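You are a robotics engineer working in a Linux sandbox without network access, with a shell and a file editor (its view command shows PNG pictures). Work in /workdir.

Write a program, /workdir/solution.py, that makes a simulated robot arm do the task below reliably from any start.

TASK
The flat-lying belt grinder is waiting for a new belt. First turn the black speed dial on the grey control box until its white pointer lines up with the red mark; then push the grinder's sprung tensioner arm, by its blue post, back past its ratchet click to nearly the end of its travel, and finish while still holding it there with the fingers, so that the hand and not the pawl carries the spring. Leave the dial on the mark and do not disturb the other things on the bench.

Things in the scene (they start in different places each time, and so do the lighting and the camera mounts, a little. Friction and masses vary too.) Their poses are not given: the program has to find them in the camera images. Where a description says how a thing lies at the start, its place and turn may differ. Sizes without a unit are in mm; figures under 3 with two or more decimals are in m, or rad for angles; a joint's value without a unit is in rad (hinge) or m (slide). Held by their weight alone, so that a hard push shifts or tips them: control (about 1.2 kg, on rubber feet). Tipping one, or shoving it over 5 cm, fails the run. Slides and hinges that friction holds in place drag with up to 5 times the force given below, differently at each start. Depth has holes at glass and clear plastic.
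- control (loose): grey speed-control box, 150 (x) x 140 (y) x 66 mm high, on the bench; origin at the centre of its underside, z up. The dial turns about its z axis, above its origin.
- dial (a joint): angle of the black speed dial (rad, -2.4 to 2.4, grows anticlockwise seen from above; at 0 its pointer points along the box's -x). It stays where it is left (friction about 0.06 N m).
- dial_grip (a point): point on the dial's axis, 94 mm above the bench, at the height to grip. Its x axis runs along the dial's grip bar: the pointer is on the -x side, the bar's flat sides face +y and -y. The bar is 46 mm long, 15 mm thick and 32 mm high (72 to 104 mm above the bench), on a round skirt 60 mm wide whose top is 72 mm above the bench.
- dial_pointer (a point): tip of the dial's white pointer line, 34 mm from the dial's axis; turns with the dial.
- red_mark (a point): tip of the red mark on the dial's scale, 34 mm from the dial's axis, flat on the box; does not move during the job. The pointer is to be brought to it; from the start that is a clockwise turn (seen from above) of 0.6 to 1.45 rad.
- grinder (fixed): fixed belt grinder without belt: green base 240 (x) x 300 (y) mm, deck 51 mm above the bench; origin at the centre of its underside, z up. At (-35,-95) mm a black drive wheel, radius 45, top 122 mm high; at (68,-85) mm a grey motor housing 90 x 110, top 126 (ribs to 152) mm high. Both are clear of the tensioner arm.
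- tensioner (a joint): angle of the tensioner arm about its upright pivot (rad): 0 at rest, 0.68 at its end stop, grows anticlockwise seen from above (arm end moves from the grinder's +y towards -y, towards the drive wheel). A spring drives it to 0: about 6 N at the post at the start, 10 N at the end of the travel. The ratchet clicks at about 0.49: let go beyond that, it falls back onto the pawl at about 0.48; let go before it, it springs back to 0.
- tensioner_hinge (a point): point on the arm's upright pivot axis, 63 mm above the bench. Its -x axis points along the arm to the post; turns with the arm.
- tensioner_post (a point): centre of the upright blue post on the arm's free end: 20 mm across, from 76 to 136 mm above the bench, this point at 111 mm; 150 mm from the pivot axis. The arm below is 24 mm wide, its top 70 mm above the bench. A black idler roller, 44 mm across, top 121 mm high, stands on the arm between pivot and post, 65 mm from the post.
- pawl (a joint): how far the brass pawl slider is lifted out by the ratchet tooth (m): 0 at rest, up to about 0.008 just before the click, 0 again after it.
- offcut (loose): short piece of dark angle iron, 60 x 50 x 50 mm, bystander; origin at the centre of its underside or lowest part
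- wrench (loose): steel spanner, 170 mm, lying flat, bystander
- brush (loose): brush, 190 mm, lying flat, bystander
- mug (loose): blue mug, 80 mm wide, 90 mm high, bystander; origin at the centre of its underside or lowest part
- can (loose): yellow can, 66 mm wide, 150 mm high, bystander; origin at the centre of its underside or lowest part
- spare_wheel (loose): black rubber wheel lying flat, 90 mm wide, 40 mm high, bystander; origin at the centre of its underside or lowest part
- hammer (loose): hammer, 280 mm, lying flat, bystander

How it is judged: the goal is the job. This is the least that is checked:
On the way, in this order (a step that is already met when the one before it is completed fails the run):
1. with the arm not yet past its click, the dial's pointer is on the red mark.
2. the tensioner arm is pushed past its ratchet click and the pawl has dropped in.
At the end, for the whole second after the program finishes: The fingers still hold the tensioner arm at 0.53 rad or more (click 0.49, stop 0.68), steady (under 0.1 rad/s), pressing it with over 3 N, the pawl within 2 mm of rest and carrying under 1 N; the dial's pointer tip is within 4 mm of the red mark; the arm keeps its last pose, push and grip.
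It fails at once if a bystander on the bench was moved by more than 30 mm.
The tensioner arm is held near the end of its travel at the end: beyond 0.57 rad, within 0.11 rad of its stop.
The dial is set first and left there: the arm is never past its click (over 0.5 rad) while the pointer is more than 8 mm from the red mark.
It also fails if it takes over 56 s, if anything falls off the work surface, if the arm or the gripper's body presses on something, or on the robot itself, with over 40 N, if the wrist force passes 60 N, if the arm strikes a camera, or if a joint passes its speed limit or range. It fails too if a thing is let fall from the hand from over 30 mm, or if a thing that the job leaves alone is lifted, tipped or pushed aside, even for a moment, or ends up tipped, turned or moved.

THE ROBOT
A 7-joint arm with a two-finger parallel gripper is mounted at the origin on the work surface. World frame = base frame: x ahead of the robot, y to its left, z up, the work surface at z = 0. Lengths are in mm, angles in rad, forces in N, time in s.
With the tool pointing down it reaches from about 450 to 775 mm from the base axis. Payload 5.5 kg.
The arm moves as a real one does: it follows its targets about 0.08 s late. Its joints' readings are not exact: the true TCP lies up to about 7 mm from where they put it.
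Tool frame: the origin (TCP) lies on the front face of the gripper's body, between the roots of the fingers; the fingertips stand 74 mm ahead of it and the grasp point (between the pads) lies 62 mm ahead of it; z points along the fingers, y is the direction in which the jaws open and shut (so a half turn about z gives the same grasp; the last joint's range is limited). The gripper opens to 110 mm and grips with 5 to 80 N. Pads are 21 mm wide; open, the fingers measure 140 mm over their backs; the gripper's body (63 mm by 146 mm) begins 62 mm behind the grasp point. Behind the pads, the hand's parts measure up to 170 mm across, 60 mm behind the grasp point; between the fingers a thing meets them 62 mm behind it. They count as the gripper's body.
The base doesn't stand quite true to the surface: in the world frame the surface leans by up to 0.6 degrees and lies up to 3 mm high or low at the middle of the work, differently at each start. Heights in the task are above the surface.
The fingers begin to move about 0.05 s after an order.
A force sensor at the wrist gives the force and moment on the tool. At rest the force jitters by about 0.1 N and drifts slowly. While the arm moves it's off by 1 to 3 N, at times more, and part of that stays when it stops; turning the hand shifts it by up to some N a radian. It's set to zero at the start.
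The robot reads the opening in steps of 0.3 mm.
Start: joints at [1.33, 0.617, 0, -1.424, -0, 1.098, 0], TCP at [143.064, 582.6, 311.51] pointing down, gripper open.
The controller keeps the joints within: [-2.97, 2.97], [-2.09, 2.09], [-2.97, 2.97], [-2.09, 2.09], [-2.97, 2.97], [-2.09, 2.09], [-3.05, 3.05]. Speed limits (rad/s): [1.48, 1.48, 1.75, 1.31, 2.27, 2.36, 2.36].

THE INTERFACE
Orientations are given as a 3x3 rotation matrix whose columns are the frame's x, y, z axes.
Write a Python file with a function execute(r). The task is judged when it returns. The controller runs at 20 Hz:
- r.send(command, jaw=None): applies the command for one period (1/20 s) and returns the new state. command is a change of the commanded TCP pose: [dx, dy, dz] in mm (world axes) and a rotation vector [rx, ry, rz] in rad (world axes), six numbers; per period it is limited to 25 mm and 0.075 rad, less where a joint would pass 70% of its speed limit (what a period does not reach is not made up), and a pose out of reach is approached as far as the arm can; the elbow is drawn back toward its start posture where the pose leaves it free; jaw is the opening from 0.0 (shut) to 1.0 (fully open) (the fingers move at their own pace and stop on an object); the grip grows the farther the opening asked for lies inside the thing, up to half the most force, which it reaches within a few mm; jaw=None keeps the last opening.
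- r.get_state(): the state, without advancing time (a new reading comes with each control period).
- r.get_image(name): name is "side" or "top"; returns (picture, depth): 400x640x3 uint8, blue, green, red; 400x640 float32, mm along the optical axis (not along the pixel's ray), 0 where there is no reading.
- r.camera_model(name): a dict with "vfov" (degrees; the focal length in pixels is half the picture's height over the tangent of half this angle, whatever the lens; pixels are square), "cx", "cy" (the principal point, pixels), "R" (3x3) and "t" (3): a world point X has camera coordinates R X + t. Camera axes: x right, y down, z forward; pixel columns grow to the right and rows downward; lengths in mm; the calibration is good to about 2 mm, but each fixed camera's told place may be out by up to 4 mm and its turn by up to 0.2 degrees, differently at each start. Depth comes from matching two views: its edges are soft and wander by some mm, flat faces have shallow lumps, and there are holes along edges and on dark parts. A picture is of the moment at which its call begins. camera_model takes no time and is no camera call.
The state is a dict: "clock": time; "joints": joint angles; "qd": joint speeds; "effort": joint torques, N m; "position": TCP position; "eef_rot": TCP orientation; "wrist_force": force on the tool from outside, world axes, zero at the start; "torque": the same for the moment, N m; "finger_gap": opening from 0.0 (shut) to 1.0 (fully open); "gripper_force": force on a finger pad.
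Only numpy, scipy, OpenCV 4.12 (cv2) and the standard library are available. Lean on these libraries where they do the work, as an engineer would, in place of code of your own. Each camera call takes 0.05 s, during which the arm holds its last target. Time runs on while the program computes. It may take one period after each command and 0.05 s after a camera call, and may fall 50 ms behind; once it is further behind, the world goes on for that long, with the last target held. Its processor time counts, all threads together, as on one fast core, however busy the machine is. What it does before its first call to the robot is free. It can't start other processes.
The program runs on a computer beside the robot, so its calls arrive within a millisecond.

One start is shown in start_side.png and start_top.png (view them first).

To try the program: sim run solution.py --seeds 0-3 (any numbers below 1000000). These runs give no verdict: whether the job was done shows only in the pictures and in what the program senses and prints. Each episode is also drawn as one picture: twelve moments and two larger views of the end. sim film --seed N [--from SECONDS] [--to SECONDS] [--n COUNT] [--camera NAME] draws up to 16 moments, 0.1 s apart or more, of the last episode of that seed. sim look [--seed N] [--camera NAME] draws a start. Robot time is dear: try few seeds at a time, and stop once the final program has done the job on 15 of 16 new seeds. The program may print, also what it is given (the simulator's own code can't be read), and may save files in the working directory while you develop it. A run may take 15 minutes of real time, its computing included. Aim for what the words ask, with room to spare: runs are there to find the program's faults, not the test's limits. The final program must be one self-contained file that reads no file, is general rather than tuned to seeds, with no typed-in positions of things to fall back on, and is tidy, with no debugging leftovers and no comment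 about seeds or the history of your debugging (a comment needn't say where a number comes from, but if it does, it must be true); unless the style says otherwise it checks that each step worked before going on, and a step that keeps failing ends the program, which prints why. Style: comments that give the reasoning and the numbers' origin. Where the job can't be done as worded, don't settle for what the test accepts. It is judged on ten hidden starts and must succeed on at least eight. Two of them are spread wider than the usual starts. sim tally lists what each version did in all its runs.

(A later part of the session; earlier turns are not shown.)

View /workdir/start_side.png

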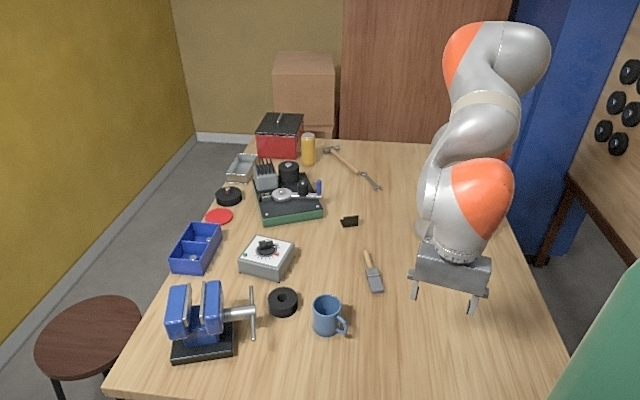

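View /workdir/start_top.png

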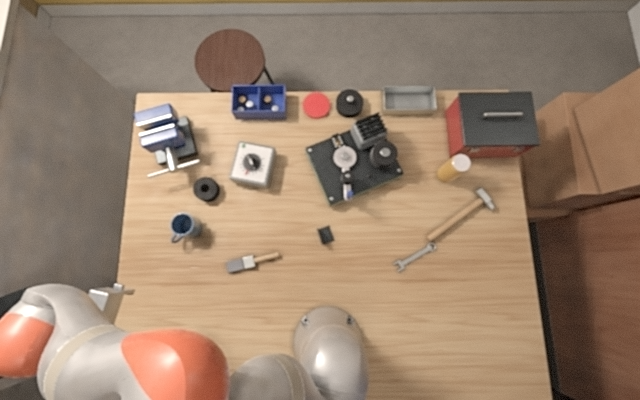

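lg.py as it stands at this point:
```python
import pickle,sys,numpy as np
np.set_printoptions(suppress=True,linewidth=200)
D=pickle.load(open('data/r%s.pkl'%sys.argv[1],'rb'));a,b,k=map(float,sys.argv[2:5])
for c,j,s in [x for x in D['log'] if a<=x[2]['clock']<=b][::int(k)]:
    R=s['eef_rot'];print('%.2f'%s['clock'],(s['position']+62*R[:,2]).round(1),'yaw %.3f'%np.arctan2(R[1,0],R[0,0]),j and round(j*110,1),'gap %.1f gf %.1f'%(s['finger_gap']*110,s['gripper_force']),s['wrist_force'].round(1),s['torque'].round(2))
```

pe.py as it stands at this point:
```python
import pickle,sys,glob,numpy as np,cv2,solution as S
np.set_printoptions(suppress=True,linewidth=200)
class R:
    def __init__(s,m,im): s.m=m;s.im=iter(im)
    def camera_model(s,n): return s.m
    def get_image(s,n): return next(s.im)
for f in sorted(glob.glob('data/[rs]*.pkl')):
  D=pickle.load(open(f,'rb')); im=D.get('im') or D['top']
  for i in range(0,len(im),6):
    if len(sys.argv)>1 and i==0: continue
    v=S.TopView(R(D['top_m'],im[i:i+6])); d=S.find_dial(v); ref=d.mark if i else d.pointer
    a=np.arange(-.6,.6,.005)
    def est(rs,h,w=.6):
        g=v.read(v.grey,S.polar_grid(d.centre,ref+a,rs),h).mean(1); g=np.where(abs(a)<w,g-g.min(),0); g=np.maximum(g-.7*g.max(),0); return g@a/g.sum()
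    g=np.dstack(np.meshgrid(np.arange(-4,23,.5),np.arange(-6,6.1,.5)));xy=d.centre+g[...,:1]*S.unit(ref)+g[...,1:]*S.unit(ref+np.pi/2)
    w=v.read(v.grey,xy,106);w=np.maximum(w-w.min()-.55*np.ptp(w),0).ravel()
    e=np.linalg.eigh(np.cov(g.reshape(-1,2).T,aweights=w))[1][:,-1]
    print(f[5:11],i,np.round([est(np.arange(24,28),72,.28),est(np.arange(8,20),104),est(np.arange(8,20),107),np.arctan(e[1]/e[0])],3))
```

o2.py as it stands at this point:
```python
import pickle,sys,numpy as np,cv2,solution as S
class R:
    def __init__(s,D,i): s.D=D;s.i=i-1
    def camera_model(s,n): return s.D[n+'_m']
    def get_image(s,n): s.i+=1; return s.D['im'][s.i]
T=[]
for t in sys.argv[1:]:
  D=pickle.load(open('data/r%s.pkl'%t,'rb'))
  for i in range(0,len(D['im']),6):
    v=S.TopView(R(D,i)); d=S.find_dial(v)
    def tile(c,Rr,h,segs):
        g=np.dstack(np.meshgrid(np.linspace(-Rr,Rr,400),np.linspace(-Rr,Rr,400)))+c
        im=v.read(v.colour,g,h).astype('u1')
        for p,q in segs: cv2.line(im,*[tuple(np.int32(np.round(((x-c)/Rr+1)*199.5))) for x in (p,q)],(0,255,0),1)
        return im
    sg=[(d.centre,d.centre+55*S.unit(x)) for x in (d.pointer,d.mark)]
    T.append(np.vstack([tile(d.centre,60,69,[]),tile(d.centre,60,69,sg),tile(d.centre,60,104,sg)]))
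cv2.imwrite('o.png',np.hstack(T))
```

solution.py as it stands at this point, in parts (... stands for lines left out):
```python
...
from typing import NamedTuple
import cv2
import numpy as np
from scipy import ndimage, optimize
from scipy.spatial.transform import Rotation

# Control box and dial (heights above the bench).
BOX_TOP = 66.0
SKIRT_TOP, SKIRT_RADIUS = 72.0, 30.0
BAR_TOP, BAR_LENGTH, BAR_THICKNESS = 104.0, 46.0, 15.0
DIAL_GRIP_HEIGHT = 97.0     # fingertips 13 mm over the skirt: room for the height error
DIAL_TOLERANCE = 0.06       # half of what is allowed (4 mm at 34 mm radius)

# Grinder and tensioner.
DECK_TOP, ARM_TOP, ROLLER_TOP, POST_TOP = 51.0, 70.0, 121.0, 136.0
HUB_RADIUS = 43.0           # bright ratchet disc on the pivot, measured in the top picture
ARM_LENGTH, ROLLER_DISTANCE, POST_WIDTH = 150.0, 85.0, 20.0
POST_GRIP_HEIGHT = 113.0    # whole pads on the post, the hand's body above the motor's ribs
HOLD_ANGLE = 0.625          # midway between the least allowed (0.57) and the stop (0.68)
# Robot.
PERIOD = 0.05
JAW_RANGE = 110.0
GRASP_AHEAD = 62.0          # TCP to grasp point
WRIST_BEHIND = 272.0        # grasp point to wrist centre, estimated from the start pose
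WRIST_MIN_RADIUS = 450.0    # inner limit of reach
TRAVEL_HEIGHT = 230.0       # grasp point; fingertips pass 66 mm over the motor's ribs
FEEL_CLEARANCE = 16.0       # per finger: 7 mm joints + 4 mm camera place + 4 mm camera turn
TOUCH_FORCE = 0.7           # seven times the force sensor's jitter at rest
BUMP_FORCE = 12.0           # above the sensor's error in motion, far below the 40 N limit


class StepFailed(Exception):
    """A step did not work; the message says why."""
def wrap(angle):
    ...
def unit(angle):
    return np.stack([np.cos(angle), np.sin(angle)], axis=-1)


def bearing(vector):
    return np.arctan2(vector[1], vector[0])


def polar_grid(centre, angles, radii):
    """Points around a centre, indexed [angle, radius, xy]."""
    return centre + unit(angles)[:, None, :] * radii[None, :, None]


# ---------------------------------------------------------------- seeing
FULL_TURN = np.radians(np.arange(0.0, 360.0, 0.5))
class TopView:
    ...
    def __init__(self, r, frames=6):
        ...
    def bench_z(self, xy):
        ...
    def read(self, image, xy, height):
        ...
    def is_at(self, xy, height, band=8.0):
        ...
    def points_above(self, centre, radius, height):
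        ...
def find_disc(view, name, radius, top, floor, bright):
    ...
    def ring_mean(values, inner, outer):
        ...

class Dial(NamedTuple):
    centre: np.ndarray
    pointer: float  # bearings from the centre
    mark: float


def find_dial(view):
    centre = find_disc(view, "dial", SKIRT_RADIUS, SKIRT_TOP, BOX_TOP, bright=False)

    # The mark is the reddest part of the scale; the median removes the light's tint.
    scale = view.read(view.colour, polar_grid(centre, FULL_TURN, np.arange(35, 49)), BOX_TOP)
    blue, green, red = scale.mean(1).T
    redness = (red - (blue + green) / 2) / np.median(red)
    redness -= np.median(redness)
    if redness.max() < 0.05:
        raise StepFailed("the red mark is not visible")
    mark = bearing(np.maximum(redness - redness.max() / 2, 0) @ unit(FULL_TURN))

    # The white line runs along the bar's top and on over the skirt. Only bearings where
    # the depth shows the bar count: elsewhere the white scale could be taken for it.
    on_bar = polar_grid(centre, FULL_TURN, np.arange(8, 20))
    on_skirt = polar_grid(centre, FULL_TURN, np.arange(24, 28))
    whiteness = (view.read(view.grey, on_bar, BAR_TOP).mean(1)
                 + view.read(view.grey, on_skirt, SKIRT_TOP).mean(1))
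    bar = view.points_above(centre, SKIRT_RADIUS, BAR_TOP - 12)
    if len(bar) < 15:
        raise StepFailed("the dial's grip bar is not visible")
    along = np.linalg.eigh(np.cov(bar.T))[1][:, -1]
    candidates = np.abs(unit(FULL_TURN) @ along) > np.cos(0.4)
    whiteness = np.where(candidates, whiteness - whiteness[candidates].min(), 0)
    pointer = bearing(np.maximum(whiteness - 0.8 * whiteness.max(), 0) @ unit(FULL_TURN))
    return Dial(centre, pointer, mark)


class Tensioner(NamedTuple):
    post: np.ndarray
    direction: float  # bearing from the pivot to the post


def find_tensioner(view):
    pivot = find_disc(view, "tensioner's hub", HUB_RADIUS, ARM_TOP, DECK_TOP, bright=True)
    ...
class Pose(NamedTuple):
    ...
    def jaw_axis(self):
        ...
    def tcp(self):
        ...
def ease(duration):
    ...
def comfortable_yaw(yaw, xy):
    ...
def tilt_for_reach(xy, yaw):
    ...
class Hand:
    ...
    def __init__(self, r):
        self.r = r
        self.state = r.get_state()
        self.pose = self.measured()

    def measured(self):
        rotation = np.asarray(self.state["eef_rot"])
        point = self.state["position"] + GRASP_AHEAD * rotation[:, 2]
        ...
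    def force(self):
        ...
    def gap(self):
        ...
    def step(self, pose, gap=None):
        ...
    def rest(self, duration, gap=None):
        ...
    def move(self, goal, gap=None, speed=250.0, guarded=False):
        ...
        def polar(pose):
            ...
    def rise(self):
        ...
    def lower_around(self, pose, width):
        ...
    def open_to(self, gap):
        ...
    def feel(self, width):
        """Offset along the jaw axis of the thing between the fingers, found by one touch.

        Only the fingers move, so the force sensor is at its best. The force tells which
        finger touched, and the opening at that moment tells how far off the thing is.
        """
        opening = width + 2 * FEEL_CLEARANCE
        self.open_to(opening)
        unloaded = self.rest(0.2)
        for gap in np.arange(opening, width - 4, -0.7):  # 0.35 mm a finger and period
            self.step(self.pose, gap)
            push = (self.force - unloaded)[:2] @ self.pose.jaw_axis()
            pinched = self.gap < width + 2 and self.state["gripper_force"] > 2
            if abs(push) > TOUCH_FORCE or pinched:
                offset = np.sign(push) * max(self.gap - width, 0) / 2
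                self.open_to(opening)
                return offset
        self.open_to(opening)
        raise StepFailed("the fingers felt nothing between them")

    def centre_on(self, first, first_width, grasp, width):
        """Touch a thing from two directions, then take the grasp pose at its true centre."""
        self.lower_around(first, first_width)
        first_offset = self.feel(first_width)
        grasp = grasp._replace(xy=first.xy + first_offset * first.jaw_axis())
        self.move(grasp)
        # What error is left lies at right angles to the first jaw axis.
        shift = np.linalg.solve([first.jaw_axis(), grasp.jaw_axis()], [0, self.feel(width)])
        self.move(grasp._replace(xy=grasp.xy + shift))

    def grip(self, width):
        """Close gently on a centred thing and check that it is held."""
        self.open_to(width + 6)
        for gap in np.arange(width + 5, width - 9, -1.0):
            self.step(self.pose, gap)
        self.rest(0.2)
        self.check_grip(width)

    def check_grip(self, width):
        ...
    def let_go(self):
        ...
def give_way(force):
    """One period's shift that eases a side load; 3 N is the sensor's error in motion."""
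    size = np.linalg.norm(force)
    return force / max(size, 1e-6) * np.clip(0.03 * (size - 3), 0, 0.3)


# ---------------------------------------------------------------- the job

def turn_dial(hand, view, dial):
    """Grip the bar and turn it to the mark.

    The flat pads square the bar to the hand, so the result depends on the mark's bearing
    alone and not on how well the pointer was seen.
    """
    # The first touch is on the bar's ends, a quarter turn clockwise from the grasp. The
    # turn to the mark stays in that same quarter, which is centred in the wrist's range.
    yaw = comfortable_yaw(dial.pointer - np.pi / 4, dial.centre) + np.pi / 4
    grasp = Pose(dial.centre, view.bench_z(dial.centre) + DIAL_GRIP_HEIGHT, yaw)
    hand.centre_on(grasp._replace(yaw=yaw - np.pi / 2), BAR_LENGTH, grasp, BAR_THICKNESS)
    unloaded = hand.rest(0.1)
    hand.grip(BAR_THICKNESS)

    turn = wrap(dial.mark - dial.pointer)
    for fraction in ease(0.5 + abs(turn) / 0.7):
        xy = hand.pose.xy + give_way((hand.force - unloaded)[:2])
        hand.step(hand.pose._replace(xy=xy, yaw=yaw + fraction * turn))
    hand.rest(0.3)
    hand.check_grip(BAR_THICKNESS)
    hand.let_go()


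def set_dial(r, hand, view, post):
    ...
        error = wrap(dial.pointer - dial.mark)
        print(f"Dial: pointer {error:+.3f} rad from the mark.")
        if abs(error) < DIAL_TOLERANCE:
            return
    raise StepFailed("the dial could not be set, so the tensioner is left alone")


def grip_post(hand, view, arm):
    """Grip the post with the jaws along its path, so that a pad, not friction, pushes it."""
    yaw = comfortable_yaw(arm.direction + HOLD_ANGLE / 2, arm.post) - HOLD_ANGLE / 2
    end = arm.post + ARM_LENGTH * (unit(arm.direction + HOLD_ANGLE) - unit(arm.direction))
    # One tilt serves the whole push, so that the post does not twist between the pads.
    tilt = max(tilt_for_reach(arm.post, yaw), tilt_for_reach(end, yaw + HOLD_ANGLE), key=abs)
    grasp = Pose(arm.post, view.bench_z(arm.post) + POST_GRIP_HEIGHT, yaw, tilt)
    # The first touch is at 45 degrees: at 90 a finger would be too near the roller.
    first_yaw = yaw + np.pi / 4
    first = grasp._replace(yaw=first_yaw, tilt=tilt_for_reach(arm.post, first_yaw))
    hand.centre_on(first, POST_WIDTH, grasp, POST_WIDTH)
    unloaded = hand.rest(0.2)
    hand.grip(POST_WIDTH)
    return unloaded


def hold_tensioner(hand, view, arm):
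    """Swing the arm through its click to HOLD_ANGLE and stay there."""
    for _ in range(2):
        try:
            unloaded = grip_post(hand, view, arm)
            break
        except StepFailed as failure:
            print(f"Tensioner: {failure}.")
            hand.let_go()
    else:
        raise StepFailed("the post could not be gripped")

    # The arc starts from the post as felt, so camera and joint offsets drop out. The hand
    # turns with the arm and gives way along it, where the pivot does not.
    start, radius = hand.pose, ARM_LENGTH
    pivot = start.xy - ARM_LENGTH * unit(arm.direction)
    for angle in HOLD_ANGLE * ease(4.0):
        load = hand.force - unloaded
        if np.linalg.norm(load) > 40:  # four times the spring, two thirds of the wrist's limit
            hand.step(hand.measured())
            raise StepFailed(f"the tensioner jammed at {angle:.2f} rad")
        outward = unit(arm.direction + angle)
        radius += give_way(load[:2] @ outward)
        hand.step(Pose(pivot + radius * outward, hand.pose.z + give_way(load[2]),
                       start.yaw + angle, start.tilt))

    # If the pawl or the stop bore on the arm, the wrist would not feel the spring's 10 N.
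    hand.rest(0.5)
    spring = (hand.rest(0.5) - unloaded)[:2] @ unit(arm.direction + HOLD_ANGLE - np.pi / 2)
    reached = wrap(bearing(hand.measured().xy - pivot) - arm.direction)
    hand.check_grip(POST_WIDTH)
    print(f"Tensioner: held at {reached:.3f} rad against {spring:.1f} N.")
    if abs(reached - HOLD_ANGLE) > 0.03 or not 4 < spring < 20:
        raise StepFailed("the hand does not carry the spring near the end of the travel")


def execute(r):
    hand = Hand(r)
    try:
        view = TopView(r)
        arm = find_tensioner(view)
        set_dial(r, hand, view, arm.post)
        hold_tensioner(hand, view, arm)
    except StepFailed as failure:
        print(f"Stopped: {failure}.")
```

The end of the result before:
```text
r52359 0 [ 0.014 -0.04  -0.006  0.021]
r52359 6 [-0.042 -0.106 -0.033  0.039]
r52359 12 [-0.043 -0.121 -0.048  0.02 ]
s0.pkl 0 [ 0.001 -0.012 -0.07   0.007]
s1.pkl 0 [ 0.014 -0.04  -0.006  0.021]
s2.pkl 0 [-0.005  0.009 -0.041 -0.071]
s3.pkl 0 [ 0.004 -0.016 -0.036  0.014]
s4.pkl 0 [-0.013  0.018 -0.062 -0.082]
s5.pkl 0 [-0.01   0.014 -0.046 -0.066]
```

```bash
cd /workdir; cat > ed1.py <<'E'
s=open('solution.py').read()
def rep(a,b):
    global s
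    assert s.count(a)==1,a
    s=s.replace(a,b)
def between(a,b,new):
    global s
    i=s.index(a); j=s.index(b,i); s=s[:i]+new+s[j:]
between("def find_dial(view):","class Tensioner",'''def peak_bearing(angles, values, level):
    """Mean bearing of the part of a profile that rises over this share of its range."""
    return bearing(np.maximum(values - values.min() - level * np.ptp(values), 0) @ unit(angles))


def find_pointer(view, centre):
    """Bearing of the white line, which runs along the bar's top and on over the skirt."""
    # Roughly. Only bearings where the depth shows the bar count: elsewhere the white
    # scale could be taken for the line.
    bar = view.points_above(centre, SKIRT_RADIUS, BAR_TOP - 12)
    if len(bar) < 15:
        raise StepFailed("the dial's grip bar is not visible")
    angles = FULL_TURN[np.abs(unit(FULL_TURN) @ long_axis(bar)) > np.cos(0.4)]
    on_bar = view.read(view.grey, polar_grid(centre, angles, np.arange(6, 18)), BAR_TOP)
    rough = peak_bearing(angles, on_bar.mean(1), 0.8)

    # Parallax shifts the high part of the line but does not turn it. So average that
    # part's own direction with the bearing of the low part, which is level with the rim.
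    angles = rough + np.arange(-0.3, 0.3, 0.005)
    on_skirt = view.read(view.grey, polar_grid(centre, angles, np.arange(24, 28)), SKIRT_TOP)
    low = peak_bearing(angles, on_skirt.mean(1), 0.65)
    patch = np.dstack(np.meshgrid(np.arange(-4, 23, 0.5), np.arange(-6, 6.1, 0.5)))
    on_bar = view.read(view.grey, centre + patch @ unit(rough + np.array([0, np.pi / 2])), BAR_TOP)
    weights = np.maximum(on_bar - on_bar.min() - 0.55 * np.ptp(on_bar), 0)
    along, across = long_axis(patch.reshape(-1, 2), weights.ravel())
    return rough + (np.arctan(across / along) + wrap(low - rough)) / 2


def find_dial(view):
    centre = find_disc(view, "dial", SKIRT_RADIUS, SKIRT_TOP, BOX_TOP, bright=False)

    # The mark is the reddest part of the scale; the median stands for the light's tint.
    scale = view.read(view.colour, polar_grid(centre, FULL_TURN, np.arange(35, 49)), BOX_TOP)
    blue, green, red = scale.mean(1).T
    redness = (red - (blue + green) / 2) / np.median(red)
    if redness.max() - np.median(redness) < 0.05:
        raise StepFailed("the red mark is not visible")
    return Dial(centre, find_pointer(view, centre), peak_bearing(FULL_TURN, redness, 0.6))


''')
rep('''def polar_grid(''','''def long_axis(points, weights=None):
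    return np.linalg.eigh(np.cov(points.T, aweights=weights))[1][:, -1]


def polar_grid(''')
rep("DIAL_TOLERANCE = 0.06       # half of what is allowed (4 mm at 34 mm radius)","DIAL_TOLERANCE = 0.08       # 2.7 mm at the pointer's tip, of the 4 mm allowed")
rep("FEEL_CLEARANCE = 16.0       # per finger: 7 mm joints + 4 mm camera place + 4 mm camera turn","FEEL_CLEARANCE = 18.0       # per finger: joints 7, camera place 4, turn 4, calibration 2, spare 1")
rep('''        self.pose = self.measured()

    def measured''','''        self.pose = self.measured()
        self.tares = []
        self.tare()

    def measured''')
between("    @property\n    def force","    @property\n    def gap",'''    def tare(self):
        """Zero the force while nothing is touched, and learn how turning shifts the zero.

        The shift acts like a constant force in the tool's frame. It is fitted to all the
        tares so far; the slight damping leaves it at zero until the hand has turned.
        """
        readings = []
        for _ in range(3):
            self.step(self.pose)
            readings.append(self.state["wrist_force"])
        self.tares.append((np.array(self.state["eef_rot"]), np.mean(readings, axis=0)))
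        turns, shifts = (np.concatenate(np.array(each) - each[-1]) for each in zip(*self.tares))
        self.tool_bias = np.linalg.solve(turns.T @ turns + 0.05 * np.eye(3), turns.T @ shifts)

    @property
    def force(self):
        """The force on the tool that has come on since the last tare."""
        rotation, zero = self.tares[-1]
        shift = (self.state["eef_rot"] - rotation) @ self.tool_bias
        return self.state["wrist_force"] - zero - shift

''')
rep("        unloaded = self.rest(0.2)\n        for gap","        self.tare()\n        for gap")
rep("(self.force - unloaded)[:2] @","self.force[:2] @")
rep('''        self.open_to(width + 6)
''','''        self.open_to(width + 6)
        self.tare()
''')
rep("        self.move(grasp)\n","        self.move(grasp)\n")
between("def turn_dial(","def hold_tensioner",'''def turn_dial(hand, dial):
    """With the fingers round the bar, grip it, turn it to the mark and let go.

    The flat pads square the bar to the hand, so the result depends on the mark's bearing
    alone and not on how well the pointer was seen.
    """
    hand.grip(BAR_THICKNESS)
    yaw, turn = hand.pose.yaw, wrap(dial.mark - dial.pointer)
    for fraction in ease(0.5 + abs(turn) / 0.7):
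        shift = give_way(hand.force)
        hand.step(Pose(hand.pose.xy + shift[:2], hand.pose.z + shift[2], yaw + fraction * turn))
    hand.rest(0.3)
    hand.check_grip(BAR_THICKNESS)
    hand.let_go()


def set_dial(r, hand, view, post):
    """Turn the dial until the camera sees the pointer on the mark.

    Returns the offset from where the camera sees the dial to where the hand finds it.
    """
    dial, offset = find_dial(view), None
    for _ in range(2):  # a third try would not leave time for the tensioner
        # The first touch is on the bar's ends, a quarter turn clockwise from the grasp. The
        # turn to the mark stays in that same quarter, which is centred in the wrist's range.
        yaw = comfortable_yaw(dial.pointer - np.pi / 4, dial.centre) + np.pi / 4
        grasp = Pose(dial.centre, view.bench_z(dial.centre) + DIAL_GRIP_HEIGHT, yaw)
        try:
            if offset is None:
                ends = grasp._replace(yaw=yaw - np.pi / 2)
                hand.centre_on(ends, BAR_LENGTH, grasp, BAR_THICKNESS)
                offset = hand.pose.xy - dial.centre
            else:
                yaw = comfortable_yaw(yaw, dial.centre)
                hand.lower_around(grasp._replace(xy=dial.centre + offset, yaw=yaw), BAR_THICKNESS)
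            turn_dial(hand, dial)
        except StepFailed as failure:
            print(f"Dial: {failure}.")
            hand.let_go()

        # Swinging 0.65 rad (over 300 mm) towards the grinder clears the camera's view.
        azimuth = bearing(dial.centre)
        swing = np.copysign(0.65, bearing(post) - azimuth)
        aside = (WRIST_MIN_RADIUS + 50) * unit(azimuth + swing)
        hand.move(Pose(aside, TRAVEL_HEIGHT, hand.pose.yaw + swing))
        dial = find_dial(TopView(r))
        error = wrap(dial.pointer - dial.mark)
        print(f"Dial: pointer {error:+.3f} rad from the mark.")
        if offset is not None and abs(error) < DIAL_TOLERANCE:
            return offset
    raise StepFailed("the dial could not be set, so the tensioner is left alone")


def grip_post(hand, view, arm):
    """Grip the post with the jaws along its path, so that a pad, not friction, pushes it."""
    yaw = comfortable_yaw(arm.direction + HOLD_ANGLE / 2, arm.post) - HOLD_ANGLE / 2
    end = arm.post + ARM_LENGTH * (unit(arm.direction + HOLD_ANGLE) - unit(arm.direction))
    # One tilt serves the whole push, so that the post does not twist between the pads.
    tilt = max(tilt_for_reach(arm.post, yaw), tilt_for_reach(end, yaw + HOLD_ANGLE), key=abs)
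    grasp = Pose(arm.post, view.bench_z(arm.post) + POST_GRIP_HEIGHT, yaw, tilt)
    # The first touch is only 0.6 rad round, which keeps the fingers 21 mm from the roller.
    first = grasp._replace(yaw=yaw + 0.6, tilt=tilt_for_reach(arm.post, yaw + 0.6))
    hand.centre_on(first, POST_WIDTH, grasp, POST_WIDTH)
    hand.grip(POST_WIDTH)


''')
rep("unloaded = grip_post(","grip_post(")
rep("load = hand.force - unloaded","load = hand.force")
rep("(hand.rest(0.5) - unloaded)[:2]","hand.rest(0.5)[:2]")
rep('''        set_dial(r, hand, view, arm.post)
        hold_tensioner(hand, view, arm)''','''        offset = set_dial(r, hand, view, arm.post)
        # Much of the offset felt at the dial holds at the post too.
        hold_tensioner(hand, view, arm._replace(post=arm.post + offset))''')
open('solution.py','w').write(s)
E
python3 ed1.py; cat >> tail.py <<'E'
_ft=find_tensioner
def find_tensioner(v):
    a=_ft(v); print('  arm',a.post.round(1),round(a.direction,3)); return a
_g=Hand.grip
def _gg(s,w):
    print('  grip at',s.pose.xy.round(1)); _g(s,w)
Hand.grip=_gg
E
python3 off.py >/dev/null && cat solution.py tail.py > dev.py && sim run dev.py --seeds 2-4
```

```text
seed 2: ran (41.48 s, 0.18 s of it while the program computed)
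  peaks (forces smoothed over 0.04 s; joint_speed as a share of its limit): {'wrist_N': 27.36, 'joint_speed': 0.53}
  printed:
      arm [372.9 318.9] 2.656
      dial [ 619.2 -238.2] 3.099 2.005
      t 10.0 feel 46: -1.0 tilt 0.00 [ 619. -238.]
      t 14.3 feel 15: -7.0 tilt 0.00 [ 618. -238.]
      grip at [ 617.9 -245.1]
      t 16.2 gap 14.6 grip 40.0 [ 0.  -1.5  0.4]
      t 18.6 gap 14.6 grip 40.0 [-0.  -1.2  1.4]
      dial [ 619.9 -238. ] 1.984 2.022
    Dial: pointer -0.038 rad from the mark.
      t 28.2 feel 20: 3.2 tilt 0.00 [372. 312.]
      t 32.3 feel 20: 0.0 tilt 0.14 [371. 315.]
      grip at [371.3 315.1]
      t 34.2 gap 19.6 grip 40.0 [ 0.5  1.1 -0.9]
      t 39.2 gap 19.6 grip 40.0 [ 1.1  9.2 -2.3]
    Tensioner: held at 0.622 rad against 8.9 N.
      end 39.2 tag 73668
seed 3: ran (41.3 s, 0.3 s of it while the program computed)
  peaks (forces smoothed over 0.04 s; joint_speed as a share of its limit): {'wrist_N': 25.86, 'joint_speed': 0.52}
  printed:
      arm [455.2 -94.2] 2.53
      dial [622.2 115.5] -2.677 2.607
      t 8.8 feel 46: 2.4 tilt 0.00 [622. 115.]
      t 13.9 feel 15: -2.2 tilt 0.00 [624. 117.]
      grip at [625.3 114.6]
      t 15.8 gap 14.9 grip 39.9 [ 0.  -0.   0.4]
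      t 18.0 gap 14.9 grip 40.0 [ 1.3  2.7 -0. ]
      dial [622.4 115.3] 2.586 2.608
    Dial: pointer -0.021 rad from the mark.
      t 28.2 feel 20: -2.8 tilt 0.00 [458. -95.]
      t 32.1 feel 20: -2.1 tilt 0.00 [458. -98.]
      grip at [454.5 -97.7]
      t 33.9 gap 19.6 grip 40.0 [-2.  -3.2  0.7]
      t 38.9 gap 19.6 grip 40.0 [ 2.2  8.6 -2. ]
    Tensioner: held at 0.622 rad against 8.5 N.
      end 38.9 tag 36358
seed 4: ran (41.28 s, 0.23 s of it while the program computed)
  peaks (forces smoothed over 0.04 s; joint_speed as a share of its limit): {'wrist_N': 27.99, 'joint_speed': 0.52}
  printed:
      arm [478.4 222.6] 2.889
      dial [ 592.4 -201.6] -2.336 3.101
      t 10.0 feel 46: 0.7 tilt 0.00 [ 592. -202.]
      t 14.6 feel 15: -5.3 tilt 0.00 [ 593. -201.]
      grip at [ 596.7 -204.7]
      t 16.4 gap 14.9 grip 39.5 [-1.6  1.5  1.7]
      t 18.5 gap 14.9 grip 39.6 [0.9 1.3 0.8]
      dial [ 592.3 -201.3] -3.195 3.11
    Dial: pointer -0.022 rad from the mark.
      t 28.0 feel 20: 1.3 tilt 0.00 [483. 219.]
      t 32.1 feel 20: 0.7 tilt 0.00 [482. 221.]
      grip at [483.4 221.2]
      t 33.9 gap 19.6 grip 40.0 [ 0.9  2.  -0.9]
      t 38.9 gap 19.6 grip 40.0 [-6.1  7.9  1.9]
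    Tensioner: held at 0.621 rad against 9.6 N.
      end 38.9 tag 7385
seed 2 drawn, picture: /workdir/pics/film_11_2.png
seed 3 drawn, picture: /workdir/pics/film_11_3.png
seed 4 drawn, picture: /workdir/pics/film_11_4.png
3 run
```

```bash
cd /workdir; python3 lg.py 7385 33.2 39.6 2; python3 pe.py 1; python3 o2.py 73668 36358 7385
```

View /workdir/pics/film_11_4.png

View /workdir/o.png

```text
33.23 [483.4 221.2 109.5] yaw 2.889 22.0 gap 23.5 gf 0.0 [ 1.   5.7 -0.5] [ 0.17 -0.03  0.05]
33.33 [483.4 221.2 109.5] yaw 2.889 20.0 gap 21.6 gf 0.0 [ 1.   5.8 -0.6] [ 0.16 -0.02  0.05]
33.42 [483.5 221.3 109.5] yaw 2.889 18.0 gap 19.6 gf 17.0 [ 1.7  7.9 -1.6] [ 0.43 -0.1   0.05]
33.52 [483.5 221.3 109.5] yaw 2.889 16.0 gap 19.6 gf 40.0 [ 1.9  7.7 -1.3] [ 0.38 -0.11  0.06]
33.62 [483.5 221.3 109.5] yaw 2.889 14.0 gap 19.6 gf 40.0 [ 1.8  7.7 -1.5] [ 0.37 -0.11  0.05]
33.73 [483.5 221.3 109.5] yaw 2.889 12.0 gap 19.6 gf 40.0 [ 1.9  7.8 -1.5] [ 0.37 -0.12  0.05]
33.83 [483.5 221.3 109.5] yaw 2.889 None gap 19.6 gf 40.0 [ 1.9  7.8 -1.5] [ 0.37 -0.13  0.06]
33.92 [483.5 221.3 109.5] yaw 2.889 None gap 19.6 gf 40.0 [ 1.9  7.8 -1.4] [ 0.36 -0.13  0.06]
34.02 [483.5 221.3 109.5] yaw 2.889 None gap 19.6 gf 40.0 [ 2.1  8.1 -1.8] [ 0.44 -0.17  0.04]
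34.12 [483.4 221.2 109.5] yaw 2.891 None gap 19.6 gf 40.0 [ 2.8 10.7 -2.6] [ 0.9  -0.26  0.  ]
34.23 [483.3 220.8 109.5] yaw 2.894 None gap 19.6 gf 40.0 [ 2.9 10.8 -2.9] [ 0.96 -0.3  -0.04]
34.33 [483.1 220.  109.5] yaw 2.899 None gap 19.6 gf 40.0 [ 3.  10.6 -2.7] [ 0.96 -0.3  -0.04]
34.42 [482.9 218.9 109.5] yaw 2.907 None gap 19.6 gf 40.0 [ 2.3 10.9 -3.1] [ 0.99 -0.28 -0.03]
34.52 [482.6 217.6 109.5] yaw 2.916 None gap 19.6 gf 40.0 [ 2.6 10.8 -2.9] [ 1.04 -0.27 -0.04]
34.62 [482.2 216.1 109.5] yaw 2.926 None gap 19.6 gf 40.0 [ 3.1 12.2 -2.7] [ 1.21 -0.29 -0.07]
34.73 [481.8 214.3 109.5] yaw 2.939 None gap 19.6 gf 40.0 [ 2.2 11.9 -3.6] [ 1.17 -0.23 -0.07]
34.83 [481.4 212.2 109.5] yaw 2.953 None gap 19.6 gf 40.0 [ 1.7 12.7 -4. ] [ 1.17 -0.19 -0.08]
34.92 [480.9 209.9 109.5] yaw 2.969 None gap 19.6 gf 40.0 [ 1.6 11.7 -2.8] [ 1.18 -0.12 -0.08]
35.02 [480.5 207.4 109.5] yaw 2.986 None gap 19.6 gf 40.0 [ 1.7 12.2 -2.7] [ 1.22 -0.08 -0.09]
35.12 [480.1 204.7 109.5] yaw 3.004 None gap 19.6 gf 40.0 [ 1.2 12.4 -3.1] [ 1.25 -0.02 -0.09]
35.23 [479.7 201.8 109.5] yaw 3.024 None gap 19.6 gf 40.0 [ 1.2 12.1 -2.9] [ 1.27  0.04 -0.1 ]
35.33 [479.3 198.7 109.5] yaw 3.044 None gap 19.6 gf 40.0 [ 0.6 12.3 -3.7] [ 1.31  0.1  -0.1 ]
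35.42 [479.  195.5 109.5] yaw 3.066 None gap 19.6 gf 40.0 [-0.4 12.8 -3. ] [ 1.34  0.18 -0.11]
35.52 [478.8 192.1 109.5] yaw 3.089 None gap 19.6 gf 40.0 [-0.5 12.4 -3.1] [ 1.37  0.26 -0.13]
35.62 [478.6 188.6 109.4] yaw 3.112 None gap 19.6 gf 40.0 [-0.4 12.9 -2.5] [ 1.41  0.33 -0.13]
35.73 [478.5 185.1 109.4] yaw 3.136 None gap 19.6 gf 40.0 [-1.4 13.4 -3.1] [ 1.45  0.41 -0.14]
35.83 [478.5 181.5 109.4] yaw -3.123 None gap 19.6 gf 40.0 [-1.7 13.  -2.7] [ 1.47  0.52 -0.14]
35.92 [478.5 177.8 109.4] yaw -3.099 None gap 19.6 gf 40.0 [-2.3 13.1 -2.7] [ 1.61  0.62 -0.16]
36.02 [478.7 174.5 109.4] yaw -3.074 None gap 19.6 gf 40.0 [-3.3 21.4 -3.4] [ 3.09  0.89 -0.35]
36.12 [478.9 171.3 109.4] yaw -3.050 None gap 19.6 gf 40.0 [-5.8 29.8 -4.8] [ 4.58  1.21 -0.57]
36.23 [479.2 167.8 109.4] yaw -3.025 None gap 19.6 gf 40.0 [-2.8 10.5 -2.3] [ 1.08  0.68 -0.19]
36.33 [479.7 163.4 109.3] yaw -3.002 None gap 19.6 gf 40.0 [-5.4 13.4  1. ] [1.54 1.04 0.05]
36.42 [480.2 159.9 109.3] yaw -2.978 None gap 19.6 gf 40.0 [-5.8 12.5  1. ] [1.54 1.08 0.04]
36.52 [480.7 156.5 109.3] yaw -2.955 None gap 19.6 gf 40.0 [-6.4 12.8  0.6] [1.48 1.07 0.06]
36.62 [481.3 153.2 109.3] yaw -2.933 None gap 19.6 gf 40.0 [-5.3 12.4  1.1] [1.41 1.02 0.06]
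36.73 [482.  150.1 109.3] yaw -2.912 None gap 19.6 gf 40.0 [-5.4 12.   0.1] [1.39 1.05 0.06]
36.83 [482.7 147.1 109.3] yaw -2.892 None gap 19.6 gf 40.0 [-6.  12.   0.8] [1.39 1.11 0.06]
36.92 [483.4 144.3 109.3] yaw -2.873 None gap 19.6 gf 40.0 [-5.7 12.3  0.4] [1.46 1.08 0.06]
37.02 [484.  141.8 109.3] yaw -2.856 None gap 19.6 gf 40.0 [-6.3 12.   1. ] [1.44 1.22 0.05]
37.12 [484.7 139.5 109.3] yaw -2.839 None gap 19.6 gf 40.0 [-7.1 11.1  0.5] [1.4  1.33 0.05]
37.23 [485.3 137.4 109.3] yaw -2.825 None gap 19.6 gf 40.0 [-7.4 11.8  0.7] [1.41 1.34 0.05]
37.33 [485.9 135.5 109.3] yaw -2.812 None gap 19.6 gf 40.0 [-7.  12.2  1.2] [1.45 1.27 0.05]
37.42 [486.4 133.8 109.3] yaw -2.800 None gap 19.6 gf 40.0 [-6.4 12.4  0.8] [1.45 1.23 0.05]
37.52 [486.9 132.4 109.3] yaw -2.790 None gap 19.6 gf 40.0 [-6.9 11.6  1.3] [1.44 1.28 0.04]
37.62 [487.3 131.3 109.3] yaw -2.782 None gap 19.6 gf 40.0 [-6.9 11.8  1.1] [1.41 1.29 0.03]
37.73 [487.6 130.4 109.3] yaw -2.776 None gap 19.6 gf 40.0 [-6.6 11.8  1.3] [1.42 1.3  0.03]
37.83 [487.8 129.9 109.3] yaw -2.772 None gap 19.6 gf 40.0 [-7.  11.6  0.9] [1.42 1.31 0.03]
37.92 [488.  129.5 109.3] yaw -2.770 None gap 19.6 gf 40.0 [-7.1 11.5  0.8] [1.45 1.27 0.05]
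38.02 [488.  129.5 109.3] yaw -2.769 None gap 19.6 gf 40.0 [-6.5 11.8  0.6] [1.48 1.18 0.05]
38.12 [488.  129.4 109.3] yaw -2.769 None gap 19.6 gf 40.0 [-6.4 11.7  0.7] [1.48 1.18 0.04]
38.23 [488.  129.5 109.3] yaw -2.769 None gap 19.6 gf 40.0 [-6.5 11.7  0.9] [1.48 1.18 0.05]
38.33 [488.  129.5 109.3] yaw -2.769 None gap 19.6 gf 40.0 [-6.4 11.7  0.8] [1.49 1.18 0.05]
38.42 [488.  129.5 109.3] yaw -2.769 None gap 19.6 gf 40.0 [-6.4 11.7  1. ] [1.49 1.18 0.05]
38.52 [488.  129.5 109.3] yaw -2.769 None gap 19.6 gf 40.0 [-6.5 11.7  1.1] [1.5  1.19 0.05]
38.62 [488.  129.5 109.3] yaw -2.769 None gap 19.6 gf 40.0 [-6.4 11.7  1.1] [1.49 1.18 0.06]
38.73 [488.  129.5 109.3] yaw -2.769 None gap 19.6 gf 40.0 [-6.4 11.7  1.2] [1.5  1.19 0.05]
38.83 [488.  129.5 109.3] yaw -2.769 None gap 19.6 gf 40.0 [-6.6 11.7  1.2] [1.5  1.19 0.06]
38.92 [488.  129.5 109.3] yaw -2.769 None gap 19.6 gf 40.0 [-6.5 11.7  1.3] [1.5  1.19 0.05]
39.02 [488.  129.5 109.3] yaw -2.769 None gap 19.6 gf 40.0 [-6.5 11.8  1.4] [1.51 1.2  0.05]
39.12 [488.  129.5 109.3] yaw -2.769 None gap 19.6 gf 40.0 [-6.5 11.7  1.4] [1.5  1.2  0.06]
39.23 [488.  129.5 109.3] yaw -2.769 None gap 19.6 gf 40.0 [-6.5 11.7  1.6] [1.51 1.2  0.06]
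39.33 [488.  129.5 109.3] yaw -2.769 None gap 19.6 gf 40.0 [-6.7 11.8  1.6] [1.51 1.2  0.06]
39.42 [488.  129.5 109.3] yaw -2.769 None gap 19.6 gf 40.0 [-6.6 11.8  1.7] [1.51 1.2  0.07]
39.52 [488.  129.5 109.3] yaw -2.769 None gap 19.6 gf 40.0 [-6.5 11.7  1.7] [1.51 1.2  0.07]
r36358 6 [-0.076 -0.16  -0.107  0.033]
r52359 6 [-0.042 -0.106 -0.033  0.039]
r52359 12 [-0.043 -0.122 -0.049  0.019]
r73668 6 [-0.051 -0.083 -0.042 -0.025]
r7385. 6 [-0.005  0.049  0.011 -0.038]
```

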